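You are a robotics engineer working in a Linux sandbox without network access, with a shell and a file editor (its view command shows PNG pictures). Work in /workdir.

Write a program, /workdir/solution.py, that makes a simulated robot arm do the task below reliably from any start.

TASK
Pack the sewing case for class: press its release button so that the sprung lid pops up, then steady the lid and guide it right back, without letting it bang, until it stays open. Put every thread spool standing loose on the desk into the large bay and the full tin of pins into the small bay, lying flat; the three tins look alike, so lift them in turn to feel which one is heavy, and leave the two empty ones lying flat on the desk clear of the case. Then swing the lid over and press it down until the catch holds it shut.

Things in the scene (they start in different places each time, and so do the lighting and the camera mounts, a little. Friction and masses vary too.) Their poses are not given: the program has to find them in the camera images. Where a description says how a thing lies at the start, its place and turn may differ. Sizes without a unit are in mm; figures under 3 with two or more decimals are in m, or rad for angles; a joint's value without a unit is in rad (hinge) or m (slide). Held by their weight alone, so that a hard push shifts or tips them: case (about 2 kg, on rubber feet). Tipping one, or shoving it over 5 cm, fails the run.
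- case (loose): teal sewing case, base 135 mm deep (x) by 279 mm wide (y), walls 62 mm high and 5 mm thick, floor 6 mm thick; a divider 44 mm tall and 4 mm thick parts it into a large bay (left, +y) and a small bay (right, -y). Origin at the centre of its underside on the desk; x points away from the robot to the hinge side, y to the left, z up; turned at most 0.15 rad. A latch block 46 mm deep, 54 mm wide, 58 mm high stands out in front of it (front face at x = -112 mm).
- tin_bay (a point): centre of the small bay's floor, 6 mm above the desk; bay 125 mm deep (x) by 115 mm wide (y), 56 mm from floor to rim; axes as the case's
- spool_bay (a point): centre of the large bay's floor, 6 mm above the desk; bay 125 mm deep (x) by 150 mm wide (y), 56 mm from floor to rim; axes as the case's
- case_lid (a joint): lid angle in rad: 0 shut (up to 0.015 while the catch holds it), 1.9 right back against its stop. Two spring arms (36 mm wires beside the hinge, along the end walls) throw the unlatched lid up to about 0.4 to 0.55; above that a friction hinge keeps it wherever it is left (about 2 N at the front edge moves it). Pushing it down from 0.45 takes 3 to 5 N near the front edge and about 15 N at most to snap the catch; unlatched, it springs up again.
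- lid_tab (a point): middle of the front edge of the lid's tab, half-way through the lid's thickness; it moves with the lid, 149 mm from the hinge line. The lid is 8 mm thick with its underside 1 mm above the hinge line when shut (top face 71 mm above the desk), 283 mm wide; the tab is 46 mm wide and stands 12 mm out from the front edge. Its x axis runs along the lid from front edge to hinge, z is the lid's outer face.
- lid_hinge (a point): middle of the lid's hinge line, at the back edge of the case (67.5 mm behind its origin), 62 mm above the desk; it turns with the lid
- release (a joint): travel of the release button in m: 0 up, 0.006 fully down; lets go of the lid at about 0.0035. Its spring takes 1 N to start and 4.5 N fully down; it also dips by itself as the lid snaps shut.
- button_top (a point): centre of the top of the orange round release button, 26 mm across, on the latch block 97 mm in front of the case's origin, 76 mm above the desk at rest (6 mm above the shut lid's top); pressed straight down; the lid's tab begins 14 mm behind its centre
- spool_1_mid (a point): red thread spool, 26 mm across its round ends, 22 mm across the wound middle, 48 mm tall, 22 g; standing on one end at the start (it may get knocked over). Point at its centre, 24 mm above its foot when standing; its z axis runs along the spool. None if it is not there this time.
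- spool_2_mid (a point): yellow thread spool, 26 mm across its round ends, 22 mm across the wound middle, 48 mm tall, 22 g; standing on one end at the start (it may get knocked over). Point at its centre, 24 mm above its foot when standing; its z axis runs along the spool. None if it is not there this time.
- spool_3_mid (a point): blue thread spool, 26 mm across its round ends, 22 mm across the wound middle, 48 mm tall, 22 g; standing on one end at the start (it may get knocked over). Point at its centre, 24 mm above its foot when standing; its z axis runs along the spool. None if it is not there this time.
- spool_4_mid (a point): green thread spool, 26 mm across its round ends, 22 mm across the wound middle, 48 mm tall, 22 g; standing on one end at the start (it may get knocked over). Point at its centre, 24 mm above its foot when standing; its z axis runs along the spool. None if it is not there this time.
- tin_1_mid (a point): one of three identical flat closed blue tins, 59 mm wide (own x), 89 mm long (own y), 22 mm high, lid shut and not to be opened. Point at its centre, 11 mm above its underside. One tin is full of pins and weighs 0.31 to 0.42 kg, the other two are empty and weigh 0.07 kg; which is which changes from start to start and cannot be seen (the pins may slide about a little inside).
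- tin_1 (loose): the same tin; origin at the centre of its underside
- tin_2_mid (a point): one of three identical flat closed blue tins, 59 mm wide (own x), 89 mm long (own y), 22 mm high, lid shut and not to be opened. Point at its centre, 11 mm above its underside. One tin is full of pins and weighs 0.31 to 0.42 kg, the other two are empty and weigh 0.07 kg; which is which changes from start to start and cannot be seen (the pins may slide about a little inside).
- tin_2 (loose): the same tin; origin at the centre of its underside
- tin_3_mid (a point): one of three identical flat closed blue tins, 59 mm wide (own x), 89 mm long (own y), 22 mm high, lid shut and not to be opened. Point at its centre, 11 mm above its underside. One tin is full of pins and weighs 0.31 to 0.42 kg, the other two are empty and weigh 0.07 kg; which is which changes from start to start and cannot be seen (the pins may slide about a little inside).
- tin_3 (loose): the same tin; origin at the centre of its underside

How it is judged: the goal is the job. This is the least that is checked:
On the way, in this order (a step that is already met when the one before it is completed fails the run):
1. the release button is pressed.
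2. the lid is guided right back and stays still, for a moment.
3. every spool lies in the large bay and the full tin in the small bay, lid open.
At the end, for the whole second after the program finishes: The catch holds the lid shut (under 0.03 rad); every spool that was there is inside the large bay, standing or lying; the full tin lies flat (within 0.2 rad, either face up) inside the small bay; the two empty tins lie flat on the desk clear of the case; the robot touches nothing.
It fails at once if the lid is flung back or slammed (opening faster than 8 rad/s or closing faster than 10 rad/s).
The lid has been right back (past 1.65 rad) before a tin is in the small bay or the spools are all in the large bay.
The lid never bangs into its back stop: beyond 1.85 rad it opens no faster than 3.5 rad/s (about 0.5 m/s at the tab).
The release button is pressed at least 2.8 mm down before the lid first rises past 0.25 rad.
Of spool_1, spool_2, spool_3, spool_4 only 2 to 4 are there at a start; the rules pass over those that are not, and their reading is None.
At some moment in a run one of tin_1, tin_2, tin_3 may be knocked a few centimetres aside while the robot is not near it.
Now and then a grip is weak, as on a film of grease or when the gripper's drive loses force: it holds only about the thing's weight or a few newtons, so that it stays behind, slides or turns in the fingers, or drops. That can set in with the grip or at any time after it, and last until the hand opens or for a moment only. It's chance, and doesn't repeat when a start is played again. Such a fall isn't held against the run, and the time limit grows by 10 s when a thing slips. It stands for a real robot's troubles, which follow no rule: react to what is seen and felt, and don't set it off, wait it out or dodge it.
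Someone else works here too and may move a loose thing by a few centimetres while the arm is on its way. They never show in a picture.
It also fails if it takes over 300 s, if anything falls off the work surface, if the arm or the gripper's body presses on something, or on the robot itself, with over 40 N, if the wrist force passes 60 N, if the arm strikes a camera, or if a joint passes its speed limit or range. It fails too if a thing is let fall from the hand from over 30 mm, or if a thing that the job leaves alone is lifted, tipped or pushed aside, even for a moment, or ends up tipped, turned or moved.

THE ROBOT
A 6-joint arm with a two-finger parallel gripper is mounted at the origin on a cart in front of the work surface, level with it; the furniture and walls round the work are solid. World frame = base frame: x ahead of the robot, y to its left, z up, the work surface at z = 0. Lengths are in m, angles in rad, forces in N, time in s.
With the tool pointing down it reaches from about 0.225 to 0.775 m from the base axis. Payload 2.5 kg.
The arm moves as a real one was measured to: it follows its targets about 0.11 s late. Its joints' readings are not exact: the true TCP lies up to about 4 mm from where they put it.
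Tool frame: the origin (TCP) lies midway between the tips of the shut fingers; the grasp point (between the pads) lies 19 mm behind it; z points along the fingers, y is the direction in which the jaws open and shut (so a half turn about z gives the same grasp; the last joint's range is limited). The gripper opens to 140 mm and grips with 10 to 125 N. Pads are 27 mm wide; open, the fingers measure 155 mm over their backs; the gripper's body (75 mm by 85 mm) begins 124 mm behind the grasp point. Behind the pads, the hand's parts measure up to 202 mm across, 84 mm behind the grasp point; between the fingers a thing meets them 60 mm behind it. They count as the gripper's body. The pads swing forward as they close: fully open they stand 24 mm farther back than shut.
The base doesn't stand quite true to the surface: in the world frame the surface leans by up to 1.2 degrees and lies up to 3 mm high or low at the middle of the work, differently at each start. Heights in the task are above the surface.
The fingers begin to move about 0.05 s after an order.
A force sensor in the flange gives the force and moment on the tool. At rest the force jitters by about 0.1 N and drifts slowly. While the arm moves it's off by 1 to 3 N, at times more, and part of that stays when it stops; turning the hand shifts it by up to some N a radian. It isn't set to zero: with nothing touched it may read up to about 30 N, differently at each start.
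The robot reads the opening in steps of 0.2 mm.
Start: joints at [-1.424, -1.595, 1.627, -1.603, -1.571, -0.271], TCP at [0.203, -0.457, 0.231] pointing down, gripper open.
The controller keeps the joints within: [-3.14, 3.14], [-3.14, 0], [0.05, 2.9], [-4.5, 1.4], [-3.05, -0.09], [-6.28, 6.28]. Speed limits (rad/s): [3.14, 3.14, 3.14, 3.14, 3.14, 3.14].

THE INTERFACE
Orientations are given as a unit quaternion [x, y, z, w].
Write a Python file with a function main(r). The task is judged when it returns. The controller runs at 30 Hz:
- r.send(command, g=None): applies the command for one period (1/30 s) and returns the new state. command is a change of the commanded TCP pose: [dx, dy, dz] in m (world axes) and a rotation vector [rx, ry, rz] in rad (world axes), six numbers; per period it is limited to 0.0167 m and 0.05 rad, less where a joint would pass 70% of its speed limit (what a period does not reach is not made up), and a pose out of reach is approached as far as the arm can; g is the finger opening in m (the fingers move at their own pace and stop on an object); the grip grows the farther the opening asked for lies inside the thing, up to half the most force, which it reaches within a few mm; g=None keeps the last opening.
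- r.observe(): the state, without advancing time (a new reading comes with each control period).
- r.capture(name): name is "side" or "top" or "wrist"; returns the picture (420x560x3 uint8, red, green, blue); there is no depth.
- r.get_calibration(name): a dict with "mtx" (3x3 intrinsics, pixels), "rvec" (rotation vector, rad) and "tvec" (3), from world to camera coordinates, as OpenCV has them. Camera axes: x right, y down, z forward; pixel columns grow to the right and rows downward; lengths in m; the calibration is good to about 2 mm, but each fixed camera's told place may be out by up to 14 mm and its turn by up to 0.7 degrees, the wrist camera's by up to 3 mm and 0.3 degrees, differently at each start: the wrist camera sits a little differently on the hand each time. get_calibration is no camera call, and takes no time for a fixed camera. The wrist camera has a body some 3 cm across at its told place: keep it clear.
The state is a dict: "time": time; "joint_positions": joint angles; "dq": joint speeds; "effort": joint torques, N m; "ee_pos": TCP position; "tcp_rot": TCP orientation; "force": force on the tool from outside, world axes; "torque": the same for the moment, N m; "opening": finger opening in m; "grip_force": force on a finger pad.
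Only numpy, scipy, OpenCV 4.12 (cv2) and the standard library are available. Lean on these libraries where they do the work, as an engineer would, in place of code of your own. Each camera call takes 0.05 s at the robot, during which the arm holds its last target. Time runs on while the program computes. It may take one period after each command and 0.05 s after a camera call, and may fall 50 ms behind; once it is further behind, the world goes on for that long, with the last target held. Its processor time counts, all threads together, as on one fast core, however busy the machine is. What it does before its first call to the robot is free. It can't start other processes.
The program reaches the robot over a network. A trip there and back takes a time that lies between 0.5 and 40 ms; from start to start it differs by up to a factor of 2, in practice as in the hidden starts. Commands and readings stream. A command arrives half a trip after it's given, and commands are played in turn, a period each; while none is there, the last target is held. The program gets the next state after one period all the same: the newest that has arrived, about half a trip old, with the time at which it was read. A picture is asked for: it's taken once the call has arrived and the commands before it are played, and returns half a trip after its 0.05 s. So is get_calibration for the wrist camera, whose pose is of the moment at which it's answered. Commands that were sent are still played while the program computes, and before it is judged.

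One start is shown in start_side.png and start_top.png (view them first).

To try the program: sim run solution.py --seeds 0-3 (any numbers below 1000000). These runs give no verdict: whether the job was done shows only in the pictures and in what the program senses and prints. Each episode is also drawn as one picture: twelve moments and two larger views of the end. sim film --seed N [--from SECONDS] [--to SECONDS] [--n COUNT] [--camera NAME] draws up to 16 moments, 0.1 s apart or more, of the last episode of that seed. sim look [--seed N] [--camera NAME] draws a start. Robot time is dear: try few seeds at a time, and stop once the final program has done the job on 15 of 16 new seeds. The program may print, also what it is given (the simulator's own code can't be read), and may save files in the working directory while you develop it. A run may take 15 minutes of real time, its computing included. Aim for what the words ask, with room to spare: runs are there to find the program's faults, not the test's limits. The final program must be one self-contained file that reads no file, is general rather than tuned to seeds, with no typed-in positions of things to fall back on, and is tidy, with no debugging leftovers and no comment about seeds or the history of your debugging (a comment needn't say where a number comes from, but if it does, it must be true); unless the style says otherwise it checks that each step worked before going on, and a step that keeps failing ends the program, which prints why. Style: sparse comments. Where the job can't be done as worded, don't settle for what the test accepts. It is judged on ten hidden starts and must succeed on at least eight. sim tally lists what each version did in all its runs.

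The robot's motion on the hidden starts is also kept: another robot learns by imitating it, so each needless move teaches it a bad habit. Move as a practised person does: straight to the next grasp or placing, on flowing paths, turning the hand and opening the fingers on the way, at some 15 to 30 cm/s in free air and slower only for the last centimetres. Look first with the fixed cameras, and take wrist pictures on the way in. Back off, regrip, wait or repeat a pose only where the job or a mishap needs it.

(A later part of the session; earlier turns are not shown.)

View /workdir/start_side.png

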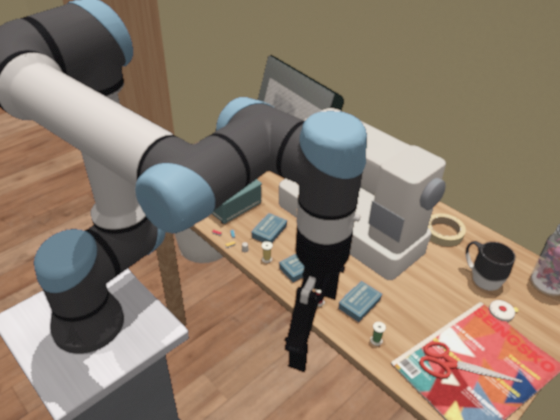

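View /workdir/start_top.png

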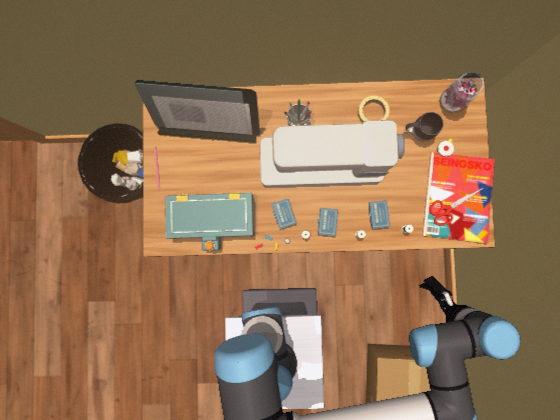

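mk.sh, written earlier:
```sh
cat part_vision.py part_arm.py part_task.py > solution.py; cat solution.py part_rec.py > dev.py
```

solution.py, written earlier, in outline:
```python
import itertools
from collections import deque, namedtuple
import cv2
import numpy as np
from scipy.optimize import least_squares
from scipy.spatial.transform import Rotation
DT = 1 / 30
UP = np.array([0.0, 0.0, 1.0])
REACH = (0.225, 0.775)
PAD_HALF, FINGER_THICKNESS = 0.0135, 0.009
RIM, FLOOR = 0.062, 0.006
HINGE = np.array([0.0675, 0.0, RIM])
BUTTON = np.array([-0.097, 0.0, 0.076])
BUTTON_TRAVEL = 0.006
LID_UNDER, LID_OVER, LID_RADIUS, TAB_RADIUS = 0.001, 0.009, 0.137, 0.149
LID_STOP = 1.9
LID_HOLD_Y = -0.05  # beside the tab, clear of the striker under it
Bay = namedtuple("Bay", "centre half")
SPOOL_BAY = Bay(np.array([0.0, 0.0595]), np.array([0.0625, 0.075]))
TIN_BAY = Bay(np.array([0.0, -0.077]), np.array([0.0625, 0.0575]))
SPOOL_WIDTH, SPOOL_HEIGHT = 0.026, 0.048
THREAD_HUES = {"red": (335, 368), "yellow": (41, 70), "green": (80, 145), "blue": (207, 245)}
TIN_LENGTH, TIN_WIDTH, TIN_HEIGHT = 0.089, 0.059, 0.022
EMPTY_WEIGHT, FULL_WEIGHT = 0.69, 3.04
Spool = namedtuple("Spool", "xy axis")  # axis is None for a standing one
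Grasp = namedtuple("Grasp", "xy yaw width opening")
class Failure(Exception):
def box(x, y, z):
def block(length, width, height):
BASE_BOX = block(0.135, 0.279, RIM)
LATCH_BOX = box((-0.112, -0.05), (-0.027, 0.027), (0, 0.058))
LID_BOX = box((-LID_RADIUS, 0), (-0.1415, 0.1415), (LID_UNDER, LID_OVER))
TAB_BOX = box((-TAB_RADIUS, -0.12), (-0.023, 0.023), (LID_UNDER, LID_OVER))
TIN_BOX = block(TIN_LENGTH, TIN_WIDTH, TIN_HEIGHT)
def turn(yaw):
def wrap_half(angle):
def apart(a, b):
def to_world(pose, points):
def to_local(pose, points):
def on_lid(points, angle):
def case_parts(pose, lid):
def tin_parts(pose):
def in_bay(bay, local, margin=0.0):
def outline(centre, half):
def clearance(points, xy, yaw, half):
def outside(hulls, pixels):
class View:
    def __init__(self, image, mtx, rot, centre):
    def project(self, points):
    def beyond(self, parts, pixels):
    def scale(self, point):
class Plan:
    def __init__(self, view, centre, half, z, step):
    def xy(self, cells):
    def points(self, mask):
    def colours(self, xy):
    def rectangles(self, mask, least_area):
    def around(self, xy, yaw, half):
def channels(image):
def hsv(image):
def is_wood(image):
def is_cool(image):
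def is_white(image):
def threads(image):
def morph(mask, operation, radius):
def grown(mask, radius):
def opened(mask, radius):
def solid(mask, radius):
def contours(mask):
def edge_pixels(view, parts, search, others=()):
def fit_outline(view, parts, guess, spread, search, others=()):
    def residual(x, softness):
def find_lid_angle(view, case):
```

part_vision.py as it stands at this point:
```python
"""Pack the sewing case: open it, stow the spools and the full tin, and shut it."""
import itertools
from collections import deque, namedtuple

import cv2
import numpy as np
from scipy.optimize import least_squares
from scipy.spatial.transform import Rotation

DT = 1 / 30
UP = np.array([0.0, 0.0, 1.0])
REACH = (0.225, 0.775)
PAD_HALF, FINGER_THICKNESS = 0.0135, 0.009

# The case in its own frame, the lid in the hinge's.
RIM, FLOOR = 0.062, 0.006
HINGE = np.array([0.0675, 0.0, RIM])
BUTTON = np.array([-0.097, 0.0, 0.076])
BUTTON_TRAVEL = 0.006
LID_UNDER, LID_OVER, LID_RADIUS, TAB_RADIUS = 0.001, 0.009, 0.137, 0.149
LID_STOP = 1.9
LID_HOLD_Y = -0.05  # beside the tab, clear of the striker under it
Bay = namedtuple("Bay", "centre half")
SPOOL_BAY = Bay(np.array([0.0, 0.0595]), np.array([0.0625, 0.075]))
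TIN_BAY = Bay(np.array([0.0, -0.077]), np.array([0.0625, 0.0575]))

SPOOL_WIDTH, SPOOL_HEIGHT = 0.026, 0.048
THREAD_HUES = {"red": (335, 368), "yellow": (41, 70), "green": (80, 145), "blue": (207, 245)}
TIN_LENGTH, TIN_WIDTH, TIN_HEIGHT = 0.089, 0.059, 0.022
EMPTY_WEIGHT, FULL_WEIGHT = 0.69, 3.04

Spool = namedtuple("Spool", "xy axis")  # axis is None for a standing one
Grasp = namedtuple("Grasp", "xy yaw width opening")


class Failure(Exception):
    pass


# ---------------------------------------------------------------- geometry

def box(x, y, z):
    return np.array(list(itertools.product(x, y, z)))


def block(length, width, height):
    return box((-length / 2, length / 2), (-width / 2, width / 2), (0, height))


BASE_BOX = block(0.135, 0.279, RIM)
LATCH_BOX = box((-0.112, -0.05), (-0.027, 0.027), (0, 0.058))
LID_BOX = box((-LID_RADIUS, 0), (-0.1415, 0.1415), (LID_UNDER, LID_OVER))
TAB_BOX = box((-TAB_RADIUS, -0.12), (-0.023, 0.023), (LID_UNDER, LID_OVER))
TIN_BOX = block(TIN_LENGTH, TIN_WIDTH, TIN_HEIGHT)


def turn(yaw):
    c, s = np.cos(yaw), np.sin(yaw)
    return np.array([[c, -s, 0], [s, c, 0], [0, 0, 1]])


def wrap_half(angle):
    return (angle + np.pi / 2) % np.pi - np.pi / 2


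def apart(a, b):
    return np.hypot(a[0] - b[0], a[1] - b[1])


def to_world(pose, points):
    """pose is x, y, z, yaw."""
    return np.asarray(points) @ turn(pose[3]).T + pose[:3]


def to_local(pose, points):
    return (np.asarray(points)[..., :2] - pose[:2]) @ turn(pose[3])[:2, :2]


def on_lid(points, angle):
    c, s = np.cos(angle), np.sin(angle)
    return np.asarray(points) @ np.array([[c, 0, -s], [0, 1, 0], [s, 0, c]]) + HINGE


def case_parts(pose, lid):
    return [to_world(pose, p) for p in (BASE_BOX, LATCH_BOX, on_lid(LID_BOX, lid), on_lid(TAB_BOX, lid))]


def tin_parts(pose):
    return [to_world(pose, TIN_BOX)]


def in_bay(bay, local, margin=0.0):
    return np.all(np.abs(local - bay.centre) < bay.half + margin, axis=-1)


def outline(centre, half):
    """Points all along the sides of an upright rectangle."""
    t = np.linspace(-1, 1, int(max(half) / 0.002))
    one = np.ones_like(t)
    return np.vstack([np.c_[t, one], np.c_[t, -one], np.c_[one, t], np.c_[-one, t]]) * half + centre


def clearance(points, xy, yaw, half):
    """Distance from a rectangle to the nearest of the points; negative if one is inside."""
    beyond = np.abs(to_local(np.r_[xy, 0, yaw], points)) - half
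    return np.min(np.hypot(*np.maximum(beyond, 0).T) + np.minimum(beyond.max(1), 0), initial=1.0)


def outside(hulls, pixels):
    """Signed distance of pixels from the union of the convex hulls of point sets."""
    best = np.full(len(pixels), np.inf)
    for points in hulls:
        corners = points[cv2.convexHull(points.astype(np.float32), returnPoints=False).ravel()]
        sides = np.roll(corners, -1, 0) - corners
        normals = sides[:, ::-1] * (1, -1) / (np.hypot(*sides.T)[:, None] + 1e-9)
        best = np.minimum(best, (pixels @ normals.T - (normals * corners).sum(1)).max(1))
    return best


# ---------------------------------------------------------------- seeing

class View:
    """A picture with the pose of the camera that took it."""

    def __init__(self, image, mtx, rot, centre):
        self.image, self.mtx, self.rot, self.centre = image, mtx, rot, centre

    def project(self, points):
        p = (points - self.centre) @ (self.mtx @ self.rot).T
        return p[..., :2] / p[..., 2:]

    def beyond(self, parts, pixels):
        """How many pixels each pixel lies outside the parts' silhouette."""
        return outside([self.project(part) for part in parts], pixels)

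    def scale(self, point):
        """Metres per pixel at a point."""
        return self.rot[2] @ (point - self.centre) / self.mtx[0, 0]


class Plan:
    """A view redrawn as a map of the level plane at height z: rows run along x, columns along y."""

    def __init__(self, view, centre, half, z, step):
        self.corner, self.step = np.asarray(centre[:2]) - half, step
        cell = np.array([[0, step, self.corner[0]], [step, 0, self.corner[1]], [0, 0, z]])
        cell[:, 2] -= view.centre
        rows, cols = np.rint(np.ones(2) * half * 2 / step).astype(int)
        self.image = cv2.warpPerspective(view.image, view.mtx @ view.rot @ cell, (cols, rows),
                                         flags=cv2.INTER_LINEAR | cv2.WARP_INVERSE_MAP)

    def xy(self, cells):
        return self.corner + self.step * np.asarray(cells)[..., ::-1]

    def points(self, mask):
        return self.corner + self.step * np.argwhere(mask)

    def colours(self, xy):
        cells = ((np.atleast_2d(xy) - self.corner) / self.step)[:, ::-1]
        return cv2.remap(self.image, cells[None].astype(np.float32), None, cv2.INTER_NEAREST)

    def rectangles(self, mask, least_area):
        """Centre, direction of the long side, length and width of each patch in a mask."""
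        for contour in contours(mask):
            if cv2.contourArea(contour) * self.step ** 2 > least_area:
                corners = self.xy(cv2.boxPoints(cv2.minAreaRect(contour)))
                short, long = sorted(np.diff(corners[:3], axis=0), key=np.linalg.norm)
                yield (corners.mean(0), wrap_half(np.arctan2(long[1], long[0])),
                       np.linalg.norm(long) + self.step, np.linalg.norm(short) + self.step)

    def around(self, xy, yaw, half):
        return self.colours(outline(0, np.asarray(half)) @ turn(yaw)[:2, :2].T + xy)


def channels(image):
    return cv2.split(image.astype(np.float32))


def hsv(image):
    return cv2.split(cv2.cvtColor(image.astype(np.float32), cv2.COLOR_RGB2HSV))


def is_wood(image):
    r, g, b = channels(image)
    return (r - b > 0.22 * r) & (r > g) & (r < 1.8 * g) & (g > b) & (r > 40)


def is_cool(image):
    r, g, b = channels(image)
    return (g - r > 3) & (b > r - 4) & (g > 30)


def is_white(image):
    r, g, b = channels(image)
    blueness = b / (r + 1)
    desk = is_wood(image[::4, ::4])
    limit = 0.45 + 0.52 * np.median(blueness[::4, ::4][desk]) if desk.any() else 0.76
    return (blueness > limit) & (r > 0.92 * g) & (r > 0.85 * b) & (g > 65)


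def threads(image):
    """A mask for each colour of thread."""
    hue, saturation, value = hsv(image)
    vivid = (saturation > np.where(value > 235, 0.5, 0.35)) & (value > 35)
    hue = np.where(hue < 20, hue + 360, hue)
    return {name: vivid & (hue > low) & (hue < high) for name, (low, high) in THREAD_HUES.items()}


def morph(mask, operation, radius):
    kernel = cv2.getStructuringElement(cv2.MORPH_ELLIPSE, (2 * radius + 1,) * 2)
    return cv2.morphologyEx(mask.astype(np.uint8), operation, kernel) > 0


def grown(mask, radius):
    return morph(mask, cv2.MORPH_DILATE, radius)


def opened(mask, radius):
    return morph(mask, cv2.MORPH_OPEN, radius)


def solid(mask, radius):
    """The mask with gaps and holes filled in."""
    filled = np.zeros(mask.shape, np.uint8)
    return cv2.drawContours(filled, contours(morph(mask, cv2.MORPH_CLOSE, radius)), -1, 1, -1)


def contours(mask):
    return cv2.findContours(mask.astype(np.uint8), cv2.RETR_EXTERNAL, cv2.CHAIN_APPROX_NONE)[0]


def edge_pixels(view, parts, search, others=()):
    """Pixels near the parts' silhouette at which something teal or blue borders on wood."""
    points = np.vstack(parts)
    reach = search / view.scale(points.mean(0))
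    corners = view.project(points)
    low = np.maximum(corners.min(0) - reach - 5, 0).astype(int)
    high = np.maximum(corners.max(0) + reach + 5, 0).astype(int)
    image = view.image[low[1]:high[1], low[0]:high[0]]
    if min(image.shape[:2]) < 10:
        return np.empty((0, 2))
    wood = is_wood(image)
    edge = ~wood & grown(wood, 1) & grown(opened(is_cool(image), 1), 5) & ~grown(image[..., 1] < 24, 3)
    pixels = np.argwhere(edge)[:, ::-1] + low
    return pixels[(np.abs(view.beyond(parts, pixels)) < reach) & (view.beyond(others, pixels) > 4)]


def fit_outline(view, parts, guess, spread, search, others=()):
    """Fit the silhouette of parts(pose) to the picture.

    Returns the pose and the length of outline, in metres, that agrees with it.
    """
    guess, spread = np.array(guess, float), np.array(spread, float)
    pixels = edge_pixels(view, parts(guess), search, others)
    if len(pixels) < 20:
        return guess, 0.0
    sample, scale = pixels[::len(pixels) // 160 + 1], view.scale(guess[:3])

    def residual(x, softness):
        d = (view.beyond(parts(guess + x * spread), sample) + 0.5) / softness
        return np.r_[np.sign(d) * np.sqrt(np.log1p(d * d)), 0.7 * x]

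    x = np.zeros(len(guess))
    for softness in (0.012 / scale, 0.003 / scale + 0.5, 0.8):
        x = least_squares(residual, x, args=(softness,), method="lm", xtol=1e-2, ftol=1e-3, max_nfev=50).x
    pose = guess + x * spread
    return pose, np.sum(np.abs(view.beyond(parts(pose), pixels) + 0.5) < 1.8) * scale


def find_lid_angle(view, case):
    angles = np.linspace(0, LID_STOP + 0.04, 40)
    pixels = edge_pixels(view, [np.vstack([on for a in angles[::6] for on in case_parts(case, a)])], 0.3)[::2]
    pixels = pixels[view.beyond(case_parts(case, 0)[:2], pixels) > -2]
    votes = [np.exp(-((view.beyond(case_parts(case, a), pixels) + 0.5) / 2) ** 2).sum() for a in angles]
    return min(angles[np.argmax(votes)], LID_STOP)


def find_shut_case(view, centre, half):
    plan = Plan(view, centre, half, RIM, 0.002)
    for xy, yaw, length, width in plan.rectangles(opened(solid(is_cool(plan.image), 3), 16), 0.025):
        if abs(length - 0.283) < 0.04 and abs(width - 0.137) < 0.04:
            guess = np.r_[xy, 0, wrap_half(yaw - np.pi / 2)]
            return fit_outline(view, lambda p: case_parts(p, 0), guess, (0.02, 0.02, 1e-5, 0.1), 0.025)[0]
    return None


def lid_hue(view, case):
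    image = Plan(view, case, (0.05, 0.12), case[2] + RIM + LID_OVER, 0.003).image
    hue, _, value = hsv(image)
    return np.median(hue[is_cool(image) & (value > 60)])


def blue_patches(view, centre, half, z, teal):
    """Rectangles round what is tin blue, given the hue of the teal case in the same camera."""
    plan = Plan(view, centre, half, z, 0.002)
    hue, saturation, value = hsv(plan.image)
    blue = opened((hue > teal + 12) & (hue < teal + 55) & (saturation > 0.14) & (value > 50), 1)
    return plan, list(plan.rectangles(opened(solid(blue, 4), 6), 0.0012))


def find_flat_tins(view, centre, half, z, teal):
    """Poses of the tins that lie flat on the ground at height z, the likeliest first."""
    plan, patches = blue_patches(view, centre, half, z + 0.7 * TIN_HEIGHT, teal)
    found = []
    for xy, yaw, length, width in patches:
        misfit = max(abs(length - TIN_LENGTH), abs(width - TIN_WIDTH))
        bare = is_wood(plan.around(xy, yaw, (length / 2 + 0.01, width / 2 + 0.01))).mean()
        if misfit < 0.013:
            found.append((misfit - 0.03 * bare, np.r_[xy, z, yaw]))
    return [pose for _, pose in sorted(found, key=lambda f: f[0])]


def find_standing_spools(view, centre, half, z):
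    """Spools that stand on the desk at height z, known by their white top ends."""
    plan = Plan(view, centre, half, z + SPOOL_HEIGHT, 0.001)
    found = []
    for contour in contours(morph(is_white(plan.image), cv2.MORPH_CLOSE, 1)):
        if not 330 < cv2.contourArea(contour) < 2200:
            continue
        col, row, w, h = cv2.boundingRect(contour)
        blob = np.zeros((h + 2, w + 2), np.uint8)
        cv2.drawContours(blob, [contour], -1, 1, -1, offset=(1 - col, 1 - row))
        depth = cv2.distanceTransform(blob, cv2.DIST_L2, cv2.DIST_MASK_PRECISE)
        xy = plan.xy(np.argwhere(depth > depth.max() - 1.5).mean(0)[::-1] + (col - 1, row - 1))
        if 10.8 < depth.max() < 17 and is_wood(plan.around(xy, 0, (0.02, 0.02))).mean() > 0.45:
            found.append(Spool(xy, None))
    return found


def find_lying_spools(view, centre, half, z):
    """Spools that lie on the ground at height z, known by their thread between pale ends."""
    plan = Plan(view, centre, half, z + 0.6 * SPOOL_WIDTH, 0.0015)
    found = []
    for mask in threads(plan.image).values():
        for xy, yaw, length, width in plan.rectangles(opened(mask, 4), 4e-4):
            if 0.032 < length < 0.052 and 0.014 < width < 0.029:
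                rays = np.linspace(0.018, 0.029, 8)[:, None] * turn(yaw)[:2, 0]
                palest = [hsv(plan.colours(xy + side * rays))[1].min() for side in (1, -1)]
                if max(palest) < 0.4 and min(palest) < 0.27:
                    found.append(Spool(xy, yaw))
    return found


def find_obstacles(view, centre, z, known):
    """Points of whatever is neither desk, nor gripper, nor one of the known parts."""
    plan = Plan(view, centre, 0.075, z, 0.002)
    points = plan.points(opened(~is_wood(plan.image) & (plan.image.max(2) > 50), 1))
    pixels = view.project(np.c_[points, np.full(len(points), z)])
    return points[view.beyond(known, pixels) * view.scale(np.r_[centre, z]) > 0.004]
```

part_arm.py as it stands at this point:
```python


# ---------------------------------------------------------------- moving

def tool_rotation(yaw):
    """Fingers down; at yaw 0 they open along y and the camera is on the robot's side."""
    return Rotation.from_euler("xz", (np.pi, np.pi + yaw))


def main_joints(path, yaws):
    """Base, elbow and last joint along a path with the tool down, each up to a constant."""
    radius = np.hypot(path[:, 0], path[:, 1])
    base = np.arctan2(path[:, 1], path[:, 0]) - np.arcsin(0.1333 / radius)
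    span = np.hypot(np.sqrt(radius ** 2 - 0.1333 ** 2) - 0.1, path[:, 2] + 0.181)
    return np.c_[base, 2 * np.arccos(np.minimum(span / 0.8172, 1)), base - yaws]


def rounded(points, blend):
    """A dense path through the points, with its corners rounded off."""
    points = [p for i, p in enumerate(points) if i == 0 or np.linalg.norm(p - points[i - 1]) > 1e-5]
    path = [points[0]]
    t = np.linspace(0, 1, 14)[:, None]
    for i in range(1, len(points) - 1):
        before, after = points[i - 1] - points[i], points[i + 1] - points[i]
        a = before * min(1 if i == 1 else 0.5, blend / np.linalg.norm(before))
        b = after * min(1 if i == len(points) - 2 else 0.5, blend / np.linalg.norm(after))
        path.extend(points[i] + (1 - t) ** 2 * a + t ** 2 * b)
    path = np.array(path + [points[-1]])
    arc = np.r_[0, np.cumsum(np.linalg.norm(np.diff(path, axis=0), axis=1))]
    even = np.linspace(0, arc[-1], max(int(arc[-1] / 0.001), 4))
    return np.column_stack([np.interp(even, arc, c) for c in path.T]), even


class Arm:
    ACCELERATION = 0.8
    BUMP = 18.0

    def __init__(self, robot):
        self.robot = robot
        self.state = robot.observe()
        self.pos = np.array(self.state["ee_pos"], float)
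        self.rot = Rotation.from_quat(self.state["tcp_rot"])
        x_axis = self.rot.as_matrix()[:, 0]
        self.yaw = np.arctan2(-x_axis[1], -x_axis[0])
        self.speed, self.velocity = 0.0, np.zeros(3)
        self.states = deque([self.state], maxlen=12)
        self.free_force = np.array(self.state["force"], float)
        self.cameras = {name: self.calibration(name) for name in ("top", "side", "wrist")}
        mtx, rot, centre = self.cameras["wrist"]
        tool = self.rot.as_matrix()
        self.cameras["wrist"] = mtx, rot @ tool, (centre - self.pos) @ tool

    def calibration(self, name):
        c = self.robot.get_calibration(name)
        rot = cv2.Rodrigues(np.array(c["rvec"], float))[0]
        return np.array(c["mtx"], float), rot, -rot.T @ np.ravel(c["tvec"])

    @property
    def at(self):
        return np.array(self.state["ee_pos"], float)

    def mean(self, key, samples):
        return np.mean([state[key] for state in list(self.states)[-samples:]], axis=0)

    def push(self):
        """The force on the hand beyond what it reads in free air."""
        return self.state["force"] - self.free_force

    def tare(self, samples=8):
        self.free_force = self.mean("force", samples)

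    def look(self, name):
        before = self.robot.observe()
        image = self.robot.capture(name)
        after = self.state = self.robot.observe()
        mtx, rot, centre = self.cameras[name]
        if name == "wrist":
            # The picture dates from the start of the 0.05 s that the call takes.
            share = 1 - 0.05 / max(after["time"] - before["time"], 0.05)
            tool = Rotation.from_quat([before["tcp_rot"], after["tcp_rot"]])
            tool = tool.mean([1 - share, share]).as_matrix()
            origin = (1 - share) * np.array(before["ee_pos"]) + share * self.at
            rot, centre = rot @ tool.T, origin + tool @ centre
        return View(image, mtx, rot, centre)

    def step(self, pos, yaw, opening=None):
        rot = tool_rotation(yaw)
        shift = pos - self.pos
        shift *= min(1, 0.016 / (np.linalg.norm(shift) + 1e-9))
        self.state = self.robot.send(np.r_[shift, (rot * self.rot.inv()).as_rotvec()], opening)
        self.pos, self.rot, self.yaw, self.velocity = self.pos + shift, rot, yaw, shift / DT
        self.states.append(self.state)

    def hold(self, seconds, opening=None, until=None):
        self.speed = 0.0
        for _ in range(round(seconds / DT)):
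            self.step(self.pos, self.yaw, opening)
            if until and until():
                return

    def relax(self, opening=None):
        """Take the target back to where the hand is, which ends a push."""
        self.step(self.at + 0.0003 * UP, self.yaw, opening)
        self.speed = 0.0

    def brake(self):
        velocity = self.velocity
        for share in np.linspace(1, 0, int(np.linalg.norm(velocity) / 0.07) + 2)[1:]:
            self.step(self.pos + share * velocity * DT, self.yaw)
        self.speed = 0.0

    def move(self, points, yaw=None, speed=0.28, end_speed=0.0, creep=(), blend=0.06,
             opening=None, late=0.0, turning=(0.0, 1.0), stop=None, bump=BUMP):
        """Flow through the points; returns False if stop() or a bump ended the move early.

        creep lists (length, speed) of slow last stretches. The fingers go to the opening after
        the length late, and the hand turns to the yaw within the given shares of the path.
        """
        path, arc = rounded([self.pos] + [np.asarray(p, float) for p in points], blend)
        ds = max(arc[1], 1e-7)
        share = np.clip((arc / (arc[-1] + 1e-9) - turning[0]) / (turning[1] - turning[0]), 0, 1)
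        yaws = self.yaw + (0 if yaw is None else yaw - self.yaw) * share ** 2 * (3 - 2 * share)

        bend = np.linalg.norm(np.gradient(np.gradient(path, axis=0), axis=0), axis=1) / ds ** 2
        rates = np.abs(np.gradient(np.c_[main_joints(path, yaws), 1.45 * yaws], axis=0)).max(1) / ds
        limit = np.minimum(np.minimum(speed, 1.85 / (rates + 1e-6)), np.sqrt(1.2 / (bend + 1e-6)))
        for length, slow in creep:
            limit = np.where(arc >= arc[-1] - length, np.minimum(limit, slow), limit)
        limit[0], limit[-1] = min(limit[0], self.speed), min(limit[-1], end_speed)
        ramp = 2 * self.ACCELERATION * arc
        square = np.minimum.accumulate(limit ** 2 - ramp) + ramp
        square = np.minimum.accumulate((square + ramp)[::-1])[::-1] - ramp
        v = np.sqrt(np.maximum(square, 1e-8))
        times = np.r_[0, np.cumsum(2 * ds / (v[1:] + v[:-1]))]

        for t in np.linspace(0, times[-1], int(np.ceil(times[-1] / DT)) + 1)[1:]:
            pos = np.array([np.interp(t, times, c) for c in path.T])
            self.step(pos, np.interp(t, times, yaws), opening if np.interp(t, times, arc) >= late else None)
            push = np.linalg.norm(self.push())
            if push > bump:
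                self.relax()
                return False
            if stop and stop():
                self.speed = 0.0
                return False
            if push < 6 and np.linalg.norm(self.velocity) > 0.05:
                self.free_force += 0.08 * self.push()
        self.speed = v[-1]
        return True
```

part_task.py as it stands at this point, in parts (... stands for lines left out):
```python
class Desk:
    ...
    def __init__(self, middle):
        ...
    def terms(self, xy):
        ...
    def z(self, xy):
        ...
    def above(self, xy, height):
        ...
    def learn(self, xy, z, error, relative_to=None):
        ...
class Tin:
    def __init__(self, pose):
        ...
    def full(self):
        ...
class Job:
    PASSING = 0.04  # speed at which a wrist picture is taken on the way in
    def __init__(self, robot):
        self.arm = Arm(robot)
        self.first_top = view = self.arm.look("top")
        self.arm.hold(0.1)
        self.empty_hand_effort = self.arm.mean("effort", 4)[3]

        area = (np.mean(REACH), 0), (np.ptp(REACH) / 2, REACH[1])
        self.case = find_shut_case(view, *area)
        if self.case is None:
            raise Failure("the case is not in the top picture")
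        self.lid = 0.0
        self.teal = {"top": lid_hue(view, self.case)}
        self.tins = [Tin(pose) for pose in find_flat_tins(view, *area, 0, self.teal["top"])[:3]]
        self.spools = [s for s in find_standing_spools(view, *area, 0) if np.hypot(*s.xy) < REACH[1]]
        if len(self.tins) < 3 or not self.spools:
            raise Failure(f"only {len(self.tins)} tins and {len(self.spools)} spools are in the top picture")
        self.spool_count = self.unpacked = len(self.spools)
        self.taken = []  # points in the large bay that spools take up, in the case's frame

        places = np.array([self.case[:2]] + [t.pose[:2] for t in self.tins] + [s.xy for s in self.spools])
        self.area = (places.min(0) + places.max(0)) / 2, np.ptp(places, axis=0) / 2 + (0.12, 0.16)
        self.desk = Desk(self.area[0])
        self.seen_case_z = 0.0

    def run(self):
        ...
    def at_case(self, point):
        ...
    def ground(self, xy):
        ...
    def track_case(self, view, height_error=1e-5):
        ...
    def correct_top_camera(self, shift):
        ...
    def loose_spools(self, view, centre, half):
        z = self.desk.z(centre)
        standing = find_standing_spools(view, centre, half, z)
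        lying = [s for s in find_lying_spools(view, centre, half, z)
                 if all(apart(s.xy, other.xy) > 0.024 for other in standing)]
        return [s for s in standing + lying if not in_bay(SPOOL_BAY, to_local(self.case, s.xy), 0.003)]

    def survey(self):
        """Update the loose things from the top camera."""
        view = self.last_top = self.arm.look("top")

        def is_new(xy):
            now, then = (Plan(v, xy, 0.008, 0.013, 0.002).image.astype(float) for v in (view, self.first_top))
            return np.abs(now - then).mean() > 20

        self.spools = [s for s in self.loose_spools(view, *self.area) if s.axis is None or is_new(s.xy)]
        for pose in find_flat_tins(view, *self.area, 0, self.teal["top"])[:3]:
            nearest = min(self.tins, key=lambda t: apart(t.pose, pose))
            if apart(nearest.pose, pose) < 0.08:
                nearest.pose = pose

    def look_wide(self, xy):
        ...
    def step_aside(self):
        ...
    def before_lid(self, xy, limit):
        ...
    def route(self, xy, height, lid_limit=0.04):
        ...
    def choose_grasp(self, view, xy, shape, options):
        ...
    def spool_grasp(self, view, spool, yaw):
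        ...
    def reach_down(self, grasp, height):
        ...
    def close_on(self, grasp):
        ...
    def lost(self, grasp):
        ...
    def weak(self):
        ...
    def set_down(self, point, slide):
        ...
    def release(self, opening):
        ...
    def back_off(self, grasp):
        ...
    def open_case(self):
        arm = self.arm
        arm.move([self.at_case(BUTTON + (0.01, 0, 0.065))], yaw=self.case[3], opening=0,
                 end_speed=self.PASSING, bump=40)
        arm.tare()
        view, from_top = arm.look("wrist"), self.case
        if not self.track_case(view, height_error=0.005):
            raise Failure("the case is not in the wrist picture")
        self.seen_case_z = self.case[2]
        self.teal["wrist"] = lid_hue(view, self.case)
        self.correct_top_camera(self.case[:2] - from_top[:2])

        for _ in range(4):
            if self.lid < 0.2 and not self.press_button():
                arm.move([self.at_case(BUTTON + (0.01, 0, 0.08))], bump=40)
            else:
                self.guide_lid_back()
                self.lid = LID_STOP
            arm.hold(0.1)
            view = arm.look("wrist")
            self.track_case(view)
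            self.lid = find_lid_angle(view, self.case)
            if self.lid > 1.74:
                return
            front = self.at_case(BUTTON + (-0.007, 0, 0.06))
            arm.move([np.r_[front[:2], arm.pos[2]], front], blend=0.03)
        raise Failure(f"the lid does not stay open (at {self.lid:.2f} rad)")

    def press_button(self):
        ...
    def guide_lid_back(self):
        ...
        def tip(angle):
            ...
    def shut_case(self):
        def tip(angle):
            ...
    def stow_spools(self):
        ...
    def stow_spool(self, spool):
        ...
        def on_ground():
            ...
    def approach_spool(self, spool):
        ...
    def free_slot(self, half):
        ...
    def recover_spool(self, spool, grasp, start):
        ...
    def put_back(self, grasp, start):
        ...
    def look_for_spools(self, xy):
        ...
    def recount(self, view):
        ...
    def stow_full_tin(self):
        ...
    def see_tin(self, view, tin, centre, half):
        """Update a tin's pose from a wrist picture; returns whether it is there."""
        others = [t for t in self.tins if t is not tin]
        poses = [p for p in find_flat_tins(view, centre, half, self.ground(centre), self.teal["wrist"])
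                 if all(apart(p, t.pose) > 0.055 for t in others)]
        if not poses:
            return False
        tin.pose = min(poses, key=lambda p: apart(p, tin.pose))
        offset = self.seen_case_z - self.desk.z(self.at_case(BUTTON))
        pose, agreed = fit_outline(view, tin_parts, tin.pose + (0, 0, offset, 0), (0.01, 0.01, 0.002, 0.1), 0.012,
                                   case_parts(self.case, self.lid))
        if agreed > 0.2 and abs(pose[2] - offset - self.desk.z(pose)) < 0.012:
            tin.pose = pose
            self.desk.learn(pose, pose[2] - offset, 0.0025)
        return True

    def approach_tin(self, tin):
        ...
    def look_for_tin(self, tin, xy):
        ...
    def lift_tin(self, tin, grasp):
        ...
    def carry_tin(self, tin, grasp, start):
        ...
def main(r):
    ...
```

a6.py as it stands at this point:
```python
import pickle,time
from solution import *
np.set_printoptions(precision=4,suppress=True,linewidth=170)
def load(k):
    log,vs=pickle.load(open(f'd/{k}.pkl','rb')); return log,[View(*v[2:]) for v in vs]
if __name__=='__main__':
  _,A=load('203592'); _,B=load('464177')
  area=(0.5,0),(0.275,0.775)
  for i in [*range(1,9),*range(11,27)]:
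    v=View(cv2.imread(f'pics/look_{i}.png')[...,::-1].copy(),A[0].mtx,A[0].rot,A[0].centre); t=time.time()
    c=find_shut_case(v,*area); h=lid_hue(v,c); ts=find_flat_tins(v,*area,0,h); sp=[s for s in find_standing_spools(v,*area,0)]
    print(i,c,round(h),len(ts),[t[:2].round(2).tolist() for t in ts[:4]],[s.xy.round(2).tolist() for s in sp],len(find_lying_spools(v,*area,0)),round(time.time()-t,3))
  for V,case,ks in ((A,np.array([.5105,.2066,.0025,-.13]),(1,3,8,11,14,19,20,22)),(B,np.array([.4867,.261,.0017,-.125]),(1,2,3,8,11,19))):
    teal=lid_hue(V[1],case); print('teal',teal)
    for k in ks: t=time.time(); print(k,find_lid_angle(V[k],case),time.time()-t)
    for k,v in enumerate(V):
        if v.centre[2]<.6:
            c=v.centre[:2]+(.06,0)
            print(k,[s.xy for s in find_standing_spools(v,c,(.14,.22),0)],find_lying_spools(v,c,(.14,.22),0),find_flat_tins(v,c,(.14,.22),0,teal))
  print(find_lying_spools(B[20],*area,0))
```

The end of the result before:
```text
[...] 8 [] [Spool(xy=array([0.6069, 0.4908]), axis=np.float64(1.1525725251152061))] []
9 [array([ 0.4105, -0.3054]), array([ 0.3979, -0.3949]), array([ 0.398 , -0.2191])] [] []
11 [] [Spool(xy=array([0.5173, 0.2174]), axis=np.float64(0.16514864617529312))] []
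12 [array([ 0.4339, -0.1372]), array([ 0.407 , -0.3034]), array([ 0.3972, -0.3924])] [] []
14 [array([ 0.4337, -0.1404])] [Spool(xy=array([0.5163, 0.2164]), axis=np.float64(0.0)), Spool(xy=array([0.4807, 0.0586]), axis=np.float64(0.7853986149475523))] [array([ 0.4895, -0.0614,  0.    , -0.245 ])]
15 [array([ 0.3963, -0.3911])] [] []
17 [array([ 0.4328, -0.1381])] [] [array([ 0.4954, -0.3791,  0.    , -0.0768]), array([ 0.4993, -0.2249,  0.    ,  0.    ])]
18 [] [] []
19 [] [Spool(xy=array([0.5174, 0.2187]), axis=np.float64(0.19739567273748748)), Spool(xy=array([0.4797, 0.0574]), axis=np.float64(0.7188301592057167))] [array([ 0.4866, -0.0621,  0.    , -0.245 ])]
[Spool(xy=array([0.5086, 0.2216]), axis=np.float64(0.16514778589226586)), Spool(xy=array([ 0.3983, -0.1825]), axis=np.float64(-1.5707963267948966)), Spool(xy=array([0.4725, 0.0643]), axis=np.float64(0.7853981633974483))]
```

```bash
cd /workdir; python3 - <<'E'
s=open('part_vision.py').read()
def rep(a,b,n=1):
    global s
    assert s.count(a)>=1,a
    s=s.replace(a,b)
a=s.index("        for contour in contours(mask):\n            if cv2.contourArea"); b=s.index("    def around")
s=s[:a]+'''        count, labels, stats, _ = cv2.connectedComponentsWithStats(mask.astype(np.uint8))
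        for label in range(1, count):
            if stats[label, cv2.CC_STAT_AREA] * self.step ** 2 > least_area:
                points = self.points(labels == label)
                long = np.linalg.eigh(np.cov(points.T))[1][:, 1]
                yaw = wrap_half(np.arctan2(long[1], long[0]))
                yield (points.mean(0), yaw, *np.ptp(points @ turn(yaw)[:2, :2], axis=0))

'''+s[b:]
a=s.index("def lid_hue"); b=s.index("def find_standing")
s=s[:a]+'''def white_balance(view, case):
    """Channel gains that give the shut lid its usual teal, whatever the colour of the light."""
    image = Plan(view, case, (0.05, 0.12), case[2] + RIM + LID_OVER, 0.003).image
    colour = np.median(image[is_cool(image) & (image[..., 1] > 60)], axis=0)
    gains = LID_COLOUR / colour
    return gains / gains[1]


def find_flat_tins(view, centre, half, z):
    """Poses of the tins that lie flat on the ground at height z, the likeliest first."""
    plan = Plan(view, centre, half, z + 0.7 * TIN_HEIGHT, 0.002)
    hue, saturation, value = hsv(plan.image)
    blue = opened((hue > 180) & (hue < 225) & (saturation > 0.14) & (value > 50), 1)
    found = []
    for xy, yaw, length, width in plan.rectangles(opened(solid(blue, 4), 6), 0.003):
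        misfit = max(abs(length - TIN_LENGTH), abs(width - TIN_WIDTH))
        bare = is_wood(plan.around(xy, yaw, (length / 2 + 0.01, width / 2 + 0.01))).mean()
        if misfit < 0.014:
            found.append((misfit - 0.03 * bare, np.r_[xy, z, yaw]))
    return [pose for _, pose in sorted(found, key=lambda f: f[0])]


'''+s[b:]
rep("LID_STOP = 1.9\n","LID_STOP = 1.9\nLID_COLOUR = np.array([0.8, 1.0, 0.95])\n")
rep('''    def project(self''','''    def balance(self, gains):
        self.image = cv2.transform(self.image, np.diag(gains))

    def project(self''')
rep('''        if 10.8 < depth.max() < 17 and is_wood(plan.around(xy, 0, (0.02, 0.02))).mean() > 0.45:
''','''        hole, face = (plan.around(xy, 0, (r, r))[..., 1] for r in (0.002, 0.0065))
        if (10.8 < depth.max() < 17 and hole.min() < 0.95 * np.median(face)
                and is_wood(plan.around(xy, 0, (0.02, 0.02))).mean() > 0.45):
''')
rep("int(max(half) / 0.002))","int(max(half) / 0.002) + 3)")
rep('"blue": (207, 245)','"blue": (209, 245)')
rep("known by their white top ends","known by their white top ends with a hole")
open('part_vision.py','w').write(s)

s=open('part_arm.py').read()
rep("        return View(image, mtx, rot, centre)","        view = View(image, mtx, rot, centre)\n        view.balance(self.gains[name])\n        return view")
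rep('''for name in ("top", "side", "wrist")}
''','''for name in ("top", "wrist")}
        self.gains = {name: np.ones(3) for name in self.cameras}
''')
open('part_arm.py','w').write(s)

s=open('part_task.py').read()
rep('''        self.teal = {"top": lid_hue(view, self.case)}
''','''        self.arm.gains["top"] = white_balance(view, self.case)
        view.balance(self.arm.gains["top"])
''')
rep(', self.teal["top"])',')'); rep(', self.teal["wrist"])',')')
rep('self.teal["wrist"] = lid_hue(view, self.case)','arm.gains["wrist"] = white_balance(view, self.case)')
a=s.index("\n        def is_new"); b=s.index("        for pose in find_flat_tins(view, *self.area")
s=s[:a]+"        self.spools = self.loose_spools(view, *self.area)\n"+s[b:]
rep('''                 if all(apart(s.xy, other.xy) > 0.024 for other in standing)]
''','''                 if all(apart(s.xy, other.xy) > 0.024 for other in standing) and not self.gaudy(s.xy)]
''')
rep('''    def survey(self):''','''    def gaudy(self, xy):
        """Whether a place had the colours of thread from the start, as print has."""
        masks = threads(Plan(self.first_top, xy, 0.025, 0.013, 0.002).image).values()
        return sum(mask.mean() for mask in masks) > 0.2

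    def survey(self):''')
open('part_task.py','w').write(s)
E
sh mk.sh
cat > a6.py <<'E'
import pickle,time
from solution import *
np.set_printoptions(precision=4,suppress=True,linewidth=170)
def load(k):
    log,vs=pickle.load(open(f'd/{k}.pkl','rb')); return log,[View(*v[2:]) for v in vs]
if __name__=='__main__':
  _,A=load('203592'); _,B=load('464177')
  area=(0.5,0),(0.275,0.775); ims=[]
  for i in [*range(1,9),*range(11,27)]:
    v=View(cv2.imread(f'pics/look_{i}.png')[...,::-1].copy(),A[0].mtx,A[0].rot,A[0].centre); t=time.time()
    c=find_shut_case(v,*area); h=white_balance(v,c); v.balance(h); ts=find_flat_tins(v,*area,0); sp=[s for s in find_standing_spools(v,*area,0)]
    ly=[s for s in find_lying_spools(v,*area,0)]
    print(i,c,h,len(ts),len(sp),[(s.xy.round(2).tolist(),round(sum(m.mean() for m in threads(Plan(v,s.xy,.025,.013,.002).image).values()),2)) for s in ly],round(time.time()-t,3))
    im=cv2.resize(v.image[...,::-1],None,fx=2,fy=2)
    for p in ts[:3]: cv2.polylines(im,[np.int32(2*v.project(tin_parts(p)[0][[1,3,7,5]])+.5)],True,(255,0,255))
    for s in sp: cv2.circle(im,np.int32(2*v.project(np.r_[s.xy,.048])+.5),12,(0,0,0))
    ims.append(im[350:530,440:980])
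  cv2.imwrite('m.png',np.vstack([np.hstack(ims[i:i+3]) for i in range(0,24,3)]))
  for V,case in ((A,np.array([.5105,.2066,.0025,-.13])),(B,np.array([.4867,.261,.0017,-.125]))):
    g=white_balance(V[1],case); print('g',g)
    for k,v in enumerate(V):
        if v.centre[2]<.6:
            v.balance(g)
            c=v.centre[:2]+(.06,0)
            print(k,[s.xy for s in find_standing_spools(v,c,(.14,.22),0)],[(s.xy,round(s.axis,2)) for s in find_lying_spools(v,c,(.14,.22),0)],find_flat_tins(v,c,(.14,.22),0))
  p=Plan(B[17],(.41,-.19),.05,.0156,.0015); print(list(p.rectangles(opened(threads(p.image)['green'],4),1e-4))); print(np.array(hsv(p.colours([(.408,y) for y in np.arange(-.23,-.15,.003)])))[:,0].T)
E
python3 a6.py
```

View /workdir/m.png

```text
1 [ 0.5605  0.2081  0.     -0.178 ] [0.9833 1.     1.0316] 3 2 [([0.61, 0.12], np.float64(0.35)), ([0.65, 0.3], np.float64(0.33)), ([0.66, 0.44], np.float64(0.28))] 0.074
2 [0.5183 0.2187 0.     0.1259] [1.0151 1.     1.0867] 3 3 [] 0.058
3 [ 0.52    0.214  -0.     -0.1244] [0.9703 1.     1.0444] 3 3 [([0.58, 0.13], np.float64(0.34)), ([0.6, 0.3], np.float64(0.35)), ([0.66, 0.45], np.float64(0.25))] 0.064
4 [0.5503 0.1976 0.     0.0066] [0.9631 1.     1.0031] 3 2 [([0.62, 0.12], np.float64(0.32)), ([0.62, 0.3], np.float64(0.3))] 0.061
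5 [ 0.4672  0.2836  0.     -0.1245] [1.0168 1.     1.0397] 3 4 [([0.52, 0.2], np.float64(0.37)), ([0.55, 0.38], np.float64(0.37)), ([0.64, 0.47], np.float64(0.24))] 0.062
6 [ 0.5822  0.2222 -0.      0.0664] [0.9739 1.     1.0701] 3 3 [([0.65, 0.32], np.float64(0.35)), ([0.66, 0.15], np.float64(0.34)), ([0.65, 0.45], np.float64(0.28))] 0.065
7 [ 0.5188  0.2849  0.     -0.0887] [0.9803 1.     1.0018] 3 4 [([0.58, 0.2], np.float64(0.34)), ([0.59, 0.38], np.float64(0.33))] 0.069
8 [0.511  0.2988 0.     0.1331] [1.     1.     1.0179] 3 3 [([0.57, 0.41], np.float64(0.37)), ([0.59, 0.23], np.float64(0.37)), ([0.68, 0.49], np.float64(0.28))] 0.071
11 [0.4923 0.2608 0.     0.0808] [0.9378 1.     1.1075] 3 3 [([0.24, -0.6], np.float64(0.76)), ([0.55, 0.37], np.float64(0.35)), ([0.57, 0.19], np.float64(0.34)), ([0.65, 0.46], np.float64(0.33))] 0.08
12 [ 0.5281  0.2514 -0.      0.0394] [0.9846 1.     1.0364] 3 4 [([0.59, 0.36], np.float64(0.33)), ([0.6, 0.18], np.float64(0.34))] 0.065
13 [ 0.4957  0.2363 -0.     -0.1082] [0.9496 1.     1.052 ] 3 3 [([0.55, 0.15], np.float64(0.33)), ([0.57, 0.33], np.float64(0.33)), ([0.66, 0.47], np.float64(0.24))] 0.066
14 [ 0.5013  0.2229  0.     -0.1802] [1.0407 1.     1.012 ] 3 3 [] 0.058
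15 [ 0.515   0.2578 -0.     -0.1569] [1.0027 1.     1.009 ] 3 4 [([0.57, 0.17], np.float64(0.32)), ([0.6, 0.35], np.float64(0.34)), ([0.68, 0.45], np.float64(0.24))] 0.063
16 [0.5912 0.1969 0.     0.1051] [0.9759 1.     1.0277] 3 3 [([0.65, 0.31], np.float64(0.34)), ([0.67, 0.13], np.float64(0.34))] 0.065
17 [0.4807 0.2243 0.     0.1086] [1.0112 1.     1.0352] 3 2 [] 0.063
18 [ 0.5021  0.2352  0.     -0.0075] [0.9629 1.     1.0492] 3 2 [([0.24, -0.71], np.float64(0.84)), ([0.57, 0.16], np.float64(0.35)), ([0.57, 0.34], np.float64(0.36))] 0.066
19 [ 0.5841  0.2135 -0.     -0.0688] [1.0262 1.     1.0333] 3 4 [([0.65, 0.13], np.float64(0.36)), ([0.66, 0.31], np.float64(0.35)), ([0.67, 0.44], np.float64(0.25))] 0.066
20 [ 0.5095  0.2243  0.     -0.0575] [0.9344 1.     1.1181] 3 4 [([0.57, 0.14], np.float64(0.37)), ([0.58, 0.32], np.float64(0.36)), ([0.68, 0.46], np.float64(0.24))] 0.089
21 [ 0.5153  0.2352 -0.     -0.151 ] [0.9879 1.     1.0534] 3 2 [([0.57, 0.15], np.float64(0.26))] 0.067
22 [ 0.4941  0.281  -0.     -0.0173] [0.971  1.     1.0417] 3 3 [([0.56, 0.21], np.float64(0.28))] 0.07
23 [0.4956 0.2935 0.     0.0013] [1.0431 1.     1.0272] 1 3 [([0.67, 0.47], np.float64(0.24))] 0.063
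24 [ 0.4984  0.2082  0.     -0.1795] [0.9734 1.     1.0204] 3 3 [([0.55, 0.12], np.float64(0.34)), ([0.58, 0.3], np.float64(0.35))] 0.068
25 [ 0.5415  0.1979 -0.      0.001 ] [0.9657 1.     1.0476] 3 4 [([0.61, 0.12], np.float64(0.32)), ([0.61, 0.3], np.float64(0.36)), ([0.66, 0.44], np.float64(0.26))] 0.071
26 [ 0.5498  0.2631 -0.     -0.1721] [1.032  1.     1.0845] 3 4 [([0.69, 0.47], np.float64(0.27))] 0.068
g [1.0252 1.     0.9901]
1 [] [] []
3 [] [] []
6 [array([ 0.4449, -0.1304]), array([ 0.4292, -0.2973]), array([ 0.412 , -0.1706])] [] [array([ 0.4815, -0.2217,  0.    , -0.2686])]
8 [] [] []
9 [array([ 0.4457, -0.3066]), array([ 0.4097, -0.1713])] [] [array([ 0.4927, -0.3716,  0.    ,  0.0152])]
11 [] [] []
12 [array([ 0.4442, -0.3091])] [] []
14 [] [] []
15 [] [] [array([ 0.4976, -0.0607,  0.    , -0.1743]), array([ 0.489 , -0.223 ,  0.    , -0.1223])]
16 [] [] [array([ 0.4899, -0.2201,  0.    , -0.1699]), array([ 0.5027, -0.0626,  0.    , -0.139 ])]
17 [] [] [array([ 0.4895, -0.2226,  0.    , -0.1539]), array([ 0.5001, -0.0657,  0.    , -0.254 ]), array([ 0.4941, -0.3794,  0.    ,  0.0629])]
18 [] [] [array([ 0.4948, -0.2247,  0.    , -0.1397]), array([ 0.4924, -0.3784,  0.    ,  0.1625]), array([ 0.5005, -0.0688,  0.    , -0.0448])]
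19 [] [] [array([ 0.4988, -0.0603,  0.    , -0.2633])]
20 [] [] [array([ 0.4958, -0.0611,  0.    ,  0.0236]), array([ 0.5039,  0.1349,  0.    , -0.1997])]
22 [] [] []
g [1.0279 1.     0.9921]
1 [] [] []
2 [] [] []
3 [] [] []
6 [array([ 0.4318, -0.1426]), array([ 0.4108, -0.3064]), array([ 0.4006, -0.2191])] [] []
8 [] [] []
9 [array([ 0.4105, -0.3054]), array([ 0.3977, -0.3949]), array([ 0.3984, -0.2192])] [] [array([ 0.4856, -0.3821,  0.    , -0.1671])]
11 [] [(array([0.5171, 0.2175]), np.float64(0.15))] []
12 [array([ 0.4339, -0.1372]), array([ 0.4132, -0.5001]), array([ 0.407 , -0.3034]), array([ 0.3973, -0.3923])] [] []
14 [array([ 0.4336, -0.1406])] [(array([0.5154, 0.2172]), np.float64(0.06)), (array([0.4809, 0.0589]), np.float64(0.72))] [array([ 0.4882, -0.0632,  0.    , -0.3162])]
15 [array([ 0.3946, -0.3908])] [] []
17 [array([ 0.4327, -0.1383])] [(array([ 0.4071, -0.1862]), np.float64(1.49))] [array([ 0.4945, -0.3797,  0.    , -0.1705])]
18 [] [(array([ 0.4757, -0.7201]), np.float64(-0.93))] []
19 [] [(array([0.5172, 0.2187]), np.float64(0.15)), (array([0.4795, 0.0576]), np.float64(0.75))] [array([ 0.4857, -0.0623,  0.    , -0.2853])]
[(array([ 0.4072, -0.1873]), np.float64(1.4967620063120348), np.float64(0.0333534037164977), np.float64(0.0167876519197519))]
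[[ 27.619    0.4701 134.    ]
 [ 27.619    0.4701 134.    ]
 [ 28.125    0.4741 135.    ]
 [ 27.619    0.4667 135.    ]
 [ 28.6154   0.4779 136.    ]
 [ 29.3023   0.3386 127.    ]
 [ 31.1111   0.1985 136.    ]
 [ 34.2857   0.1867 150.    ]
 [ 93.5294   0.3178 107.    ]
 [ 97.3333   0.3659 123.    ]
 [ 97.8261   0.3651 126.    ]
 [ 98.2979   0.3701 127.    ]
 [ 97.8261   0.3622 127.    ]
 [ 97.8261   0.3622 127.    ]
 [ 97.3333   0.36   125.    ]
 [ 97.8261   0.3622 127.    ]
 [ 99.2308   0.3586 145.    ]
 [101.4706   0.3636 187.    ]
 [103.0986   0.3622 196.    ]
 [101.4084   0.3641 195.    ]
 [101.194    0.349  192.    ]
 [ 62.1429   0.1806 155.    ]
 [ 34.2857   0.0306 229.    ]
 [ 30.4615   0.272  239.    ]
 [ 30.2857   0.443  237.    ]
 [ 30.566    0.4473 237.    ]
 [ 30.2857   0.443  237.    ]]
```

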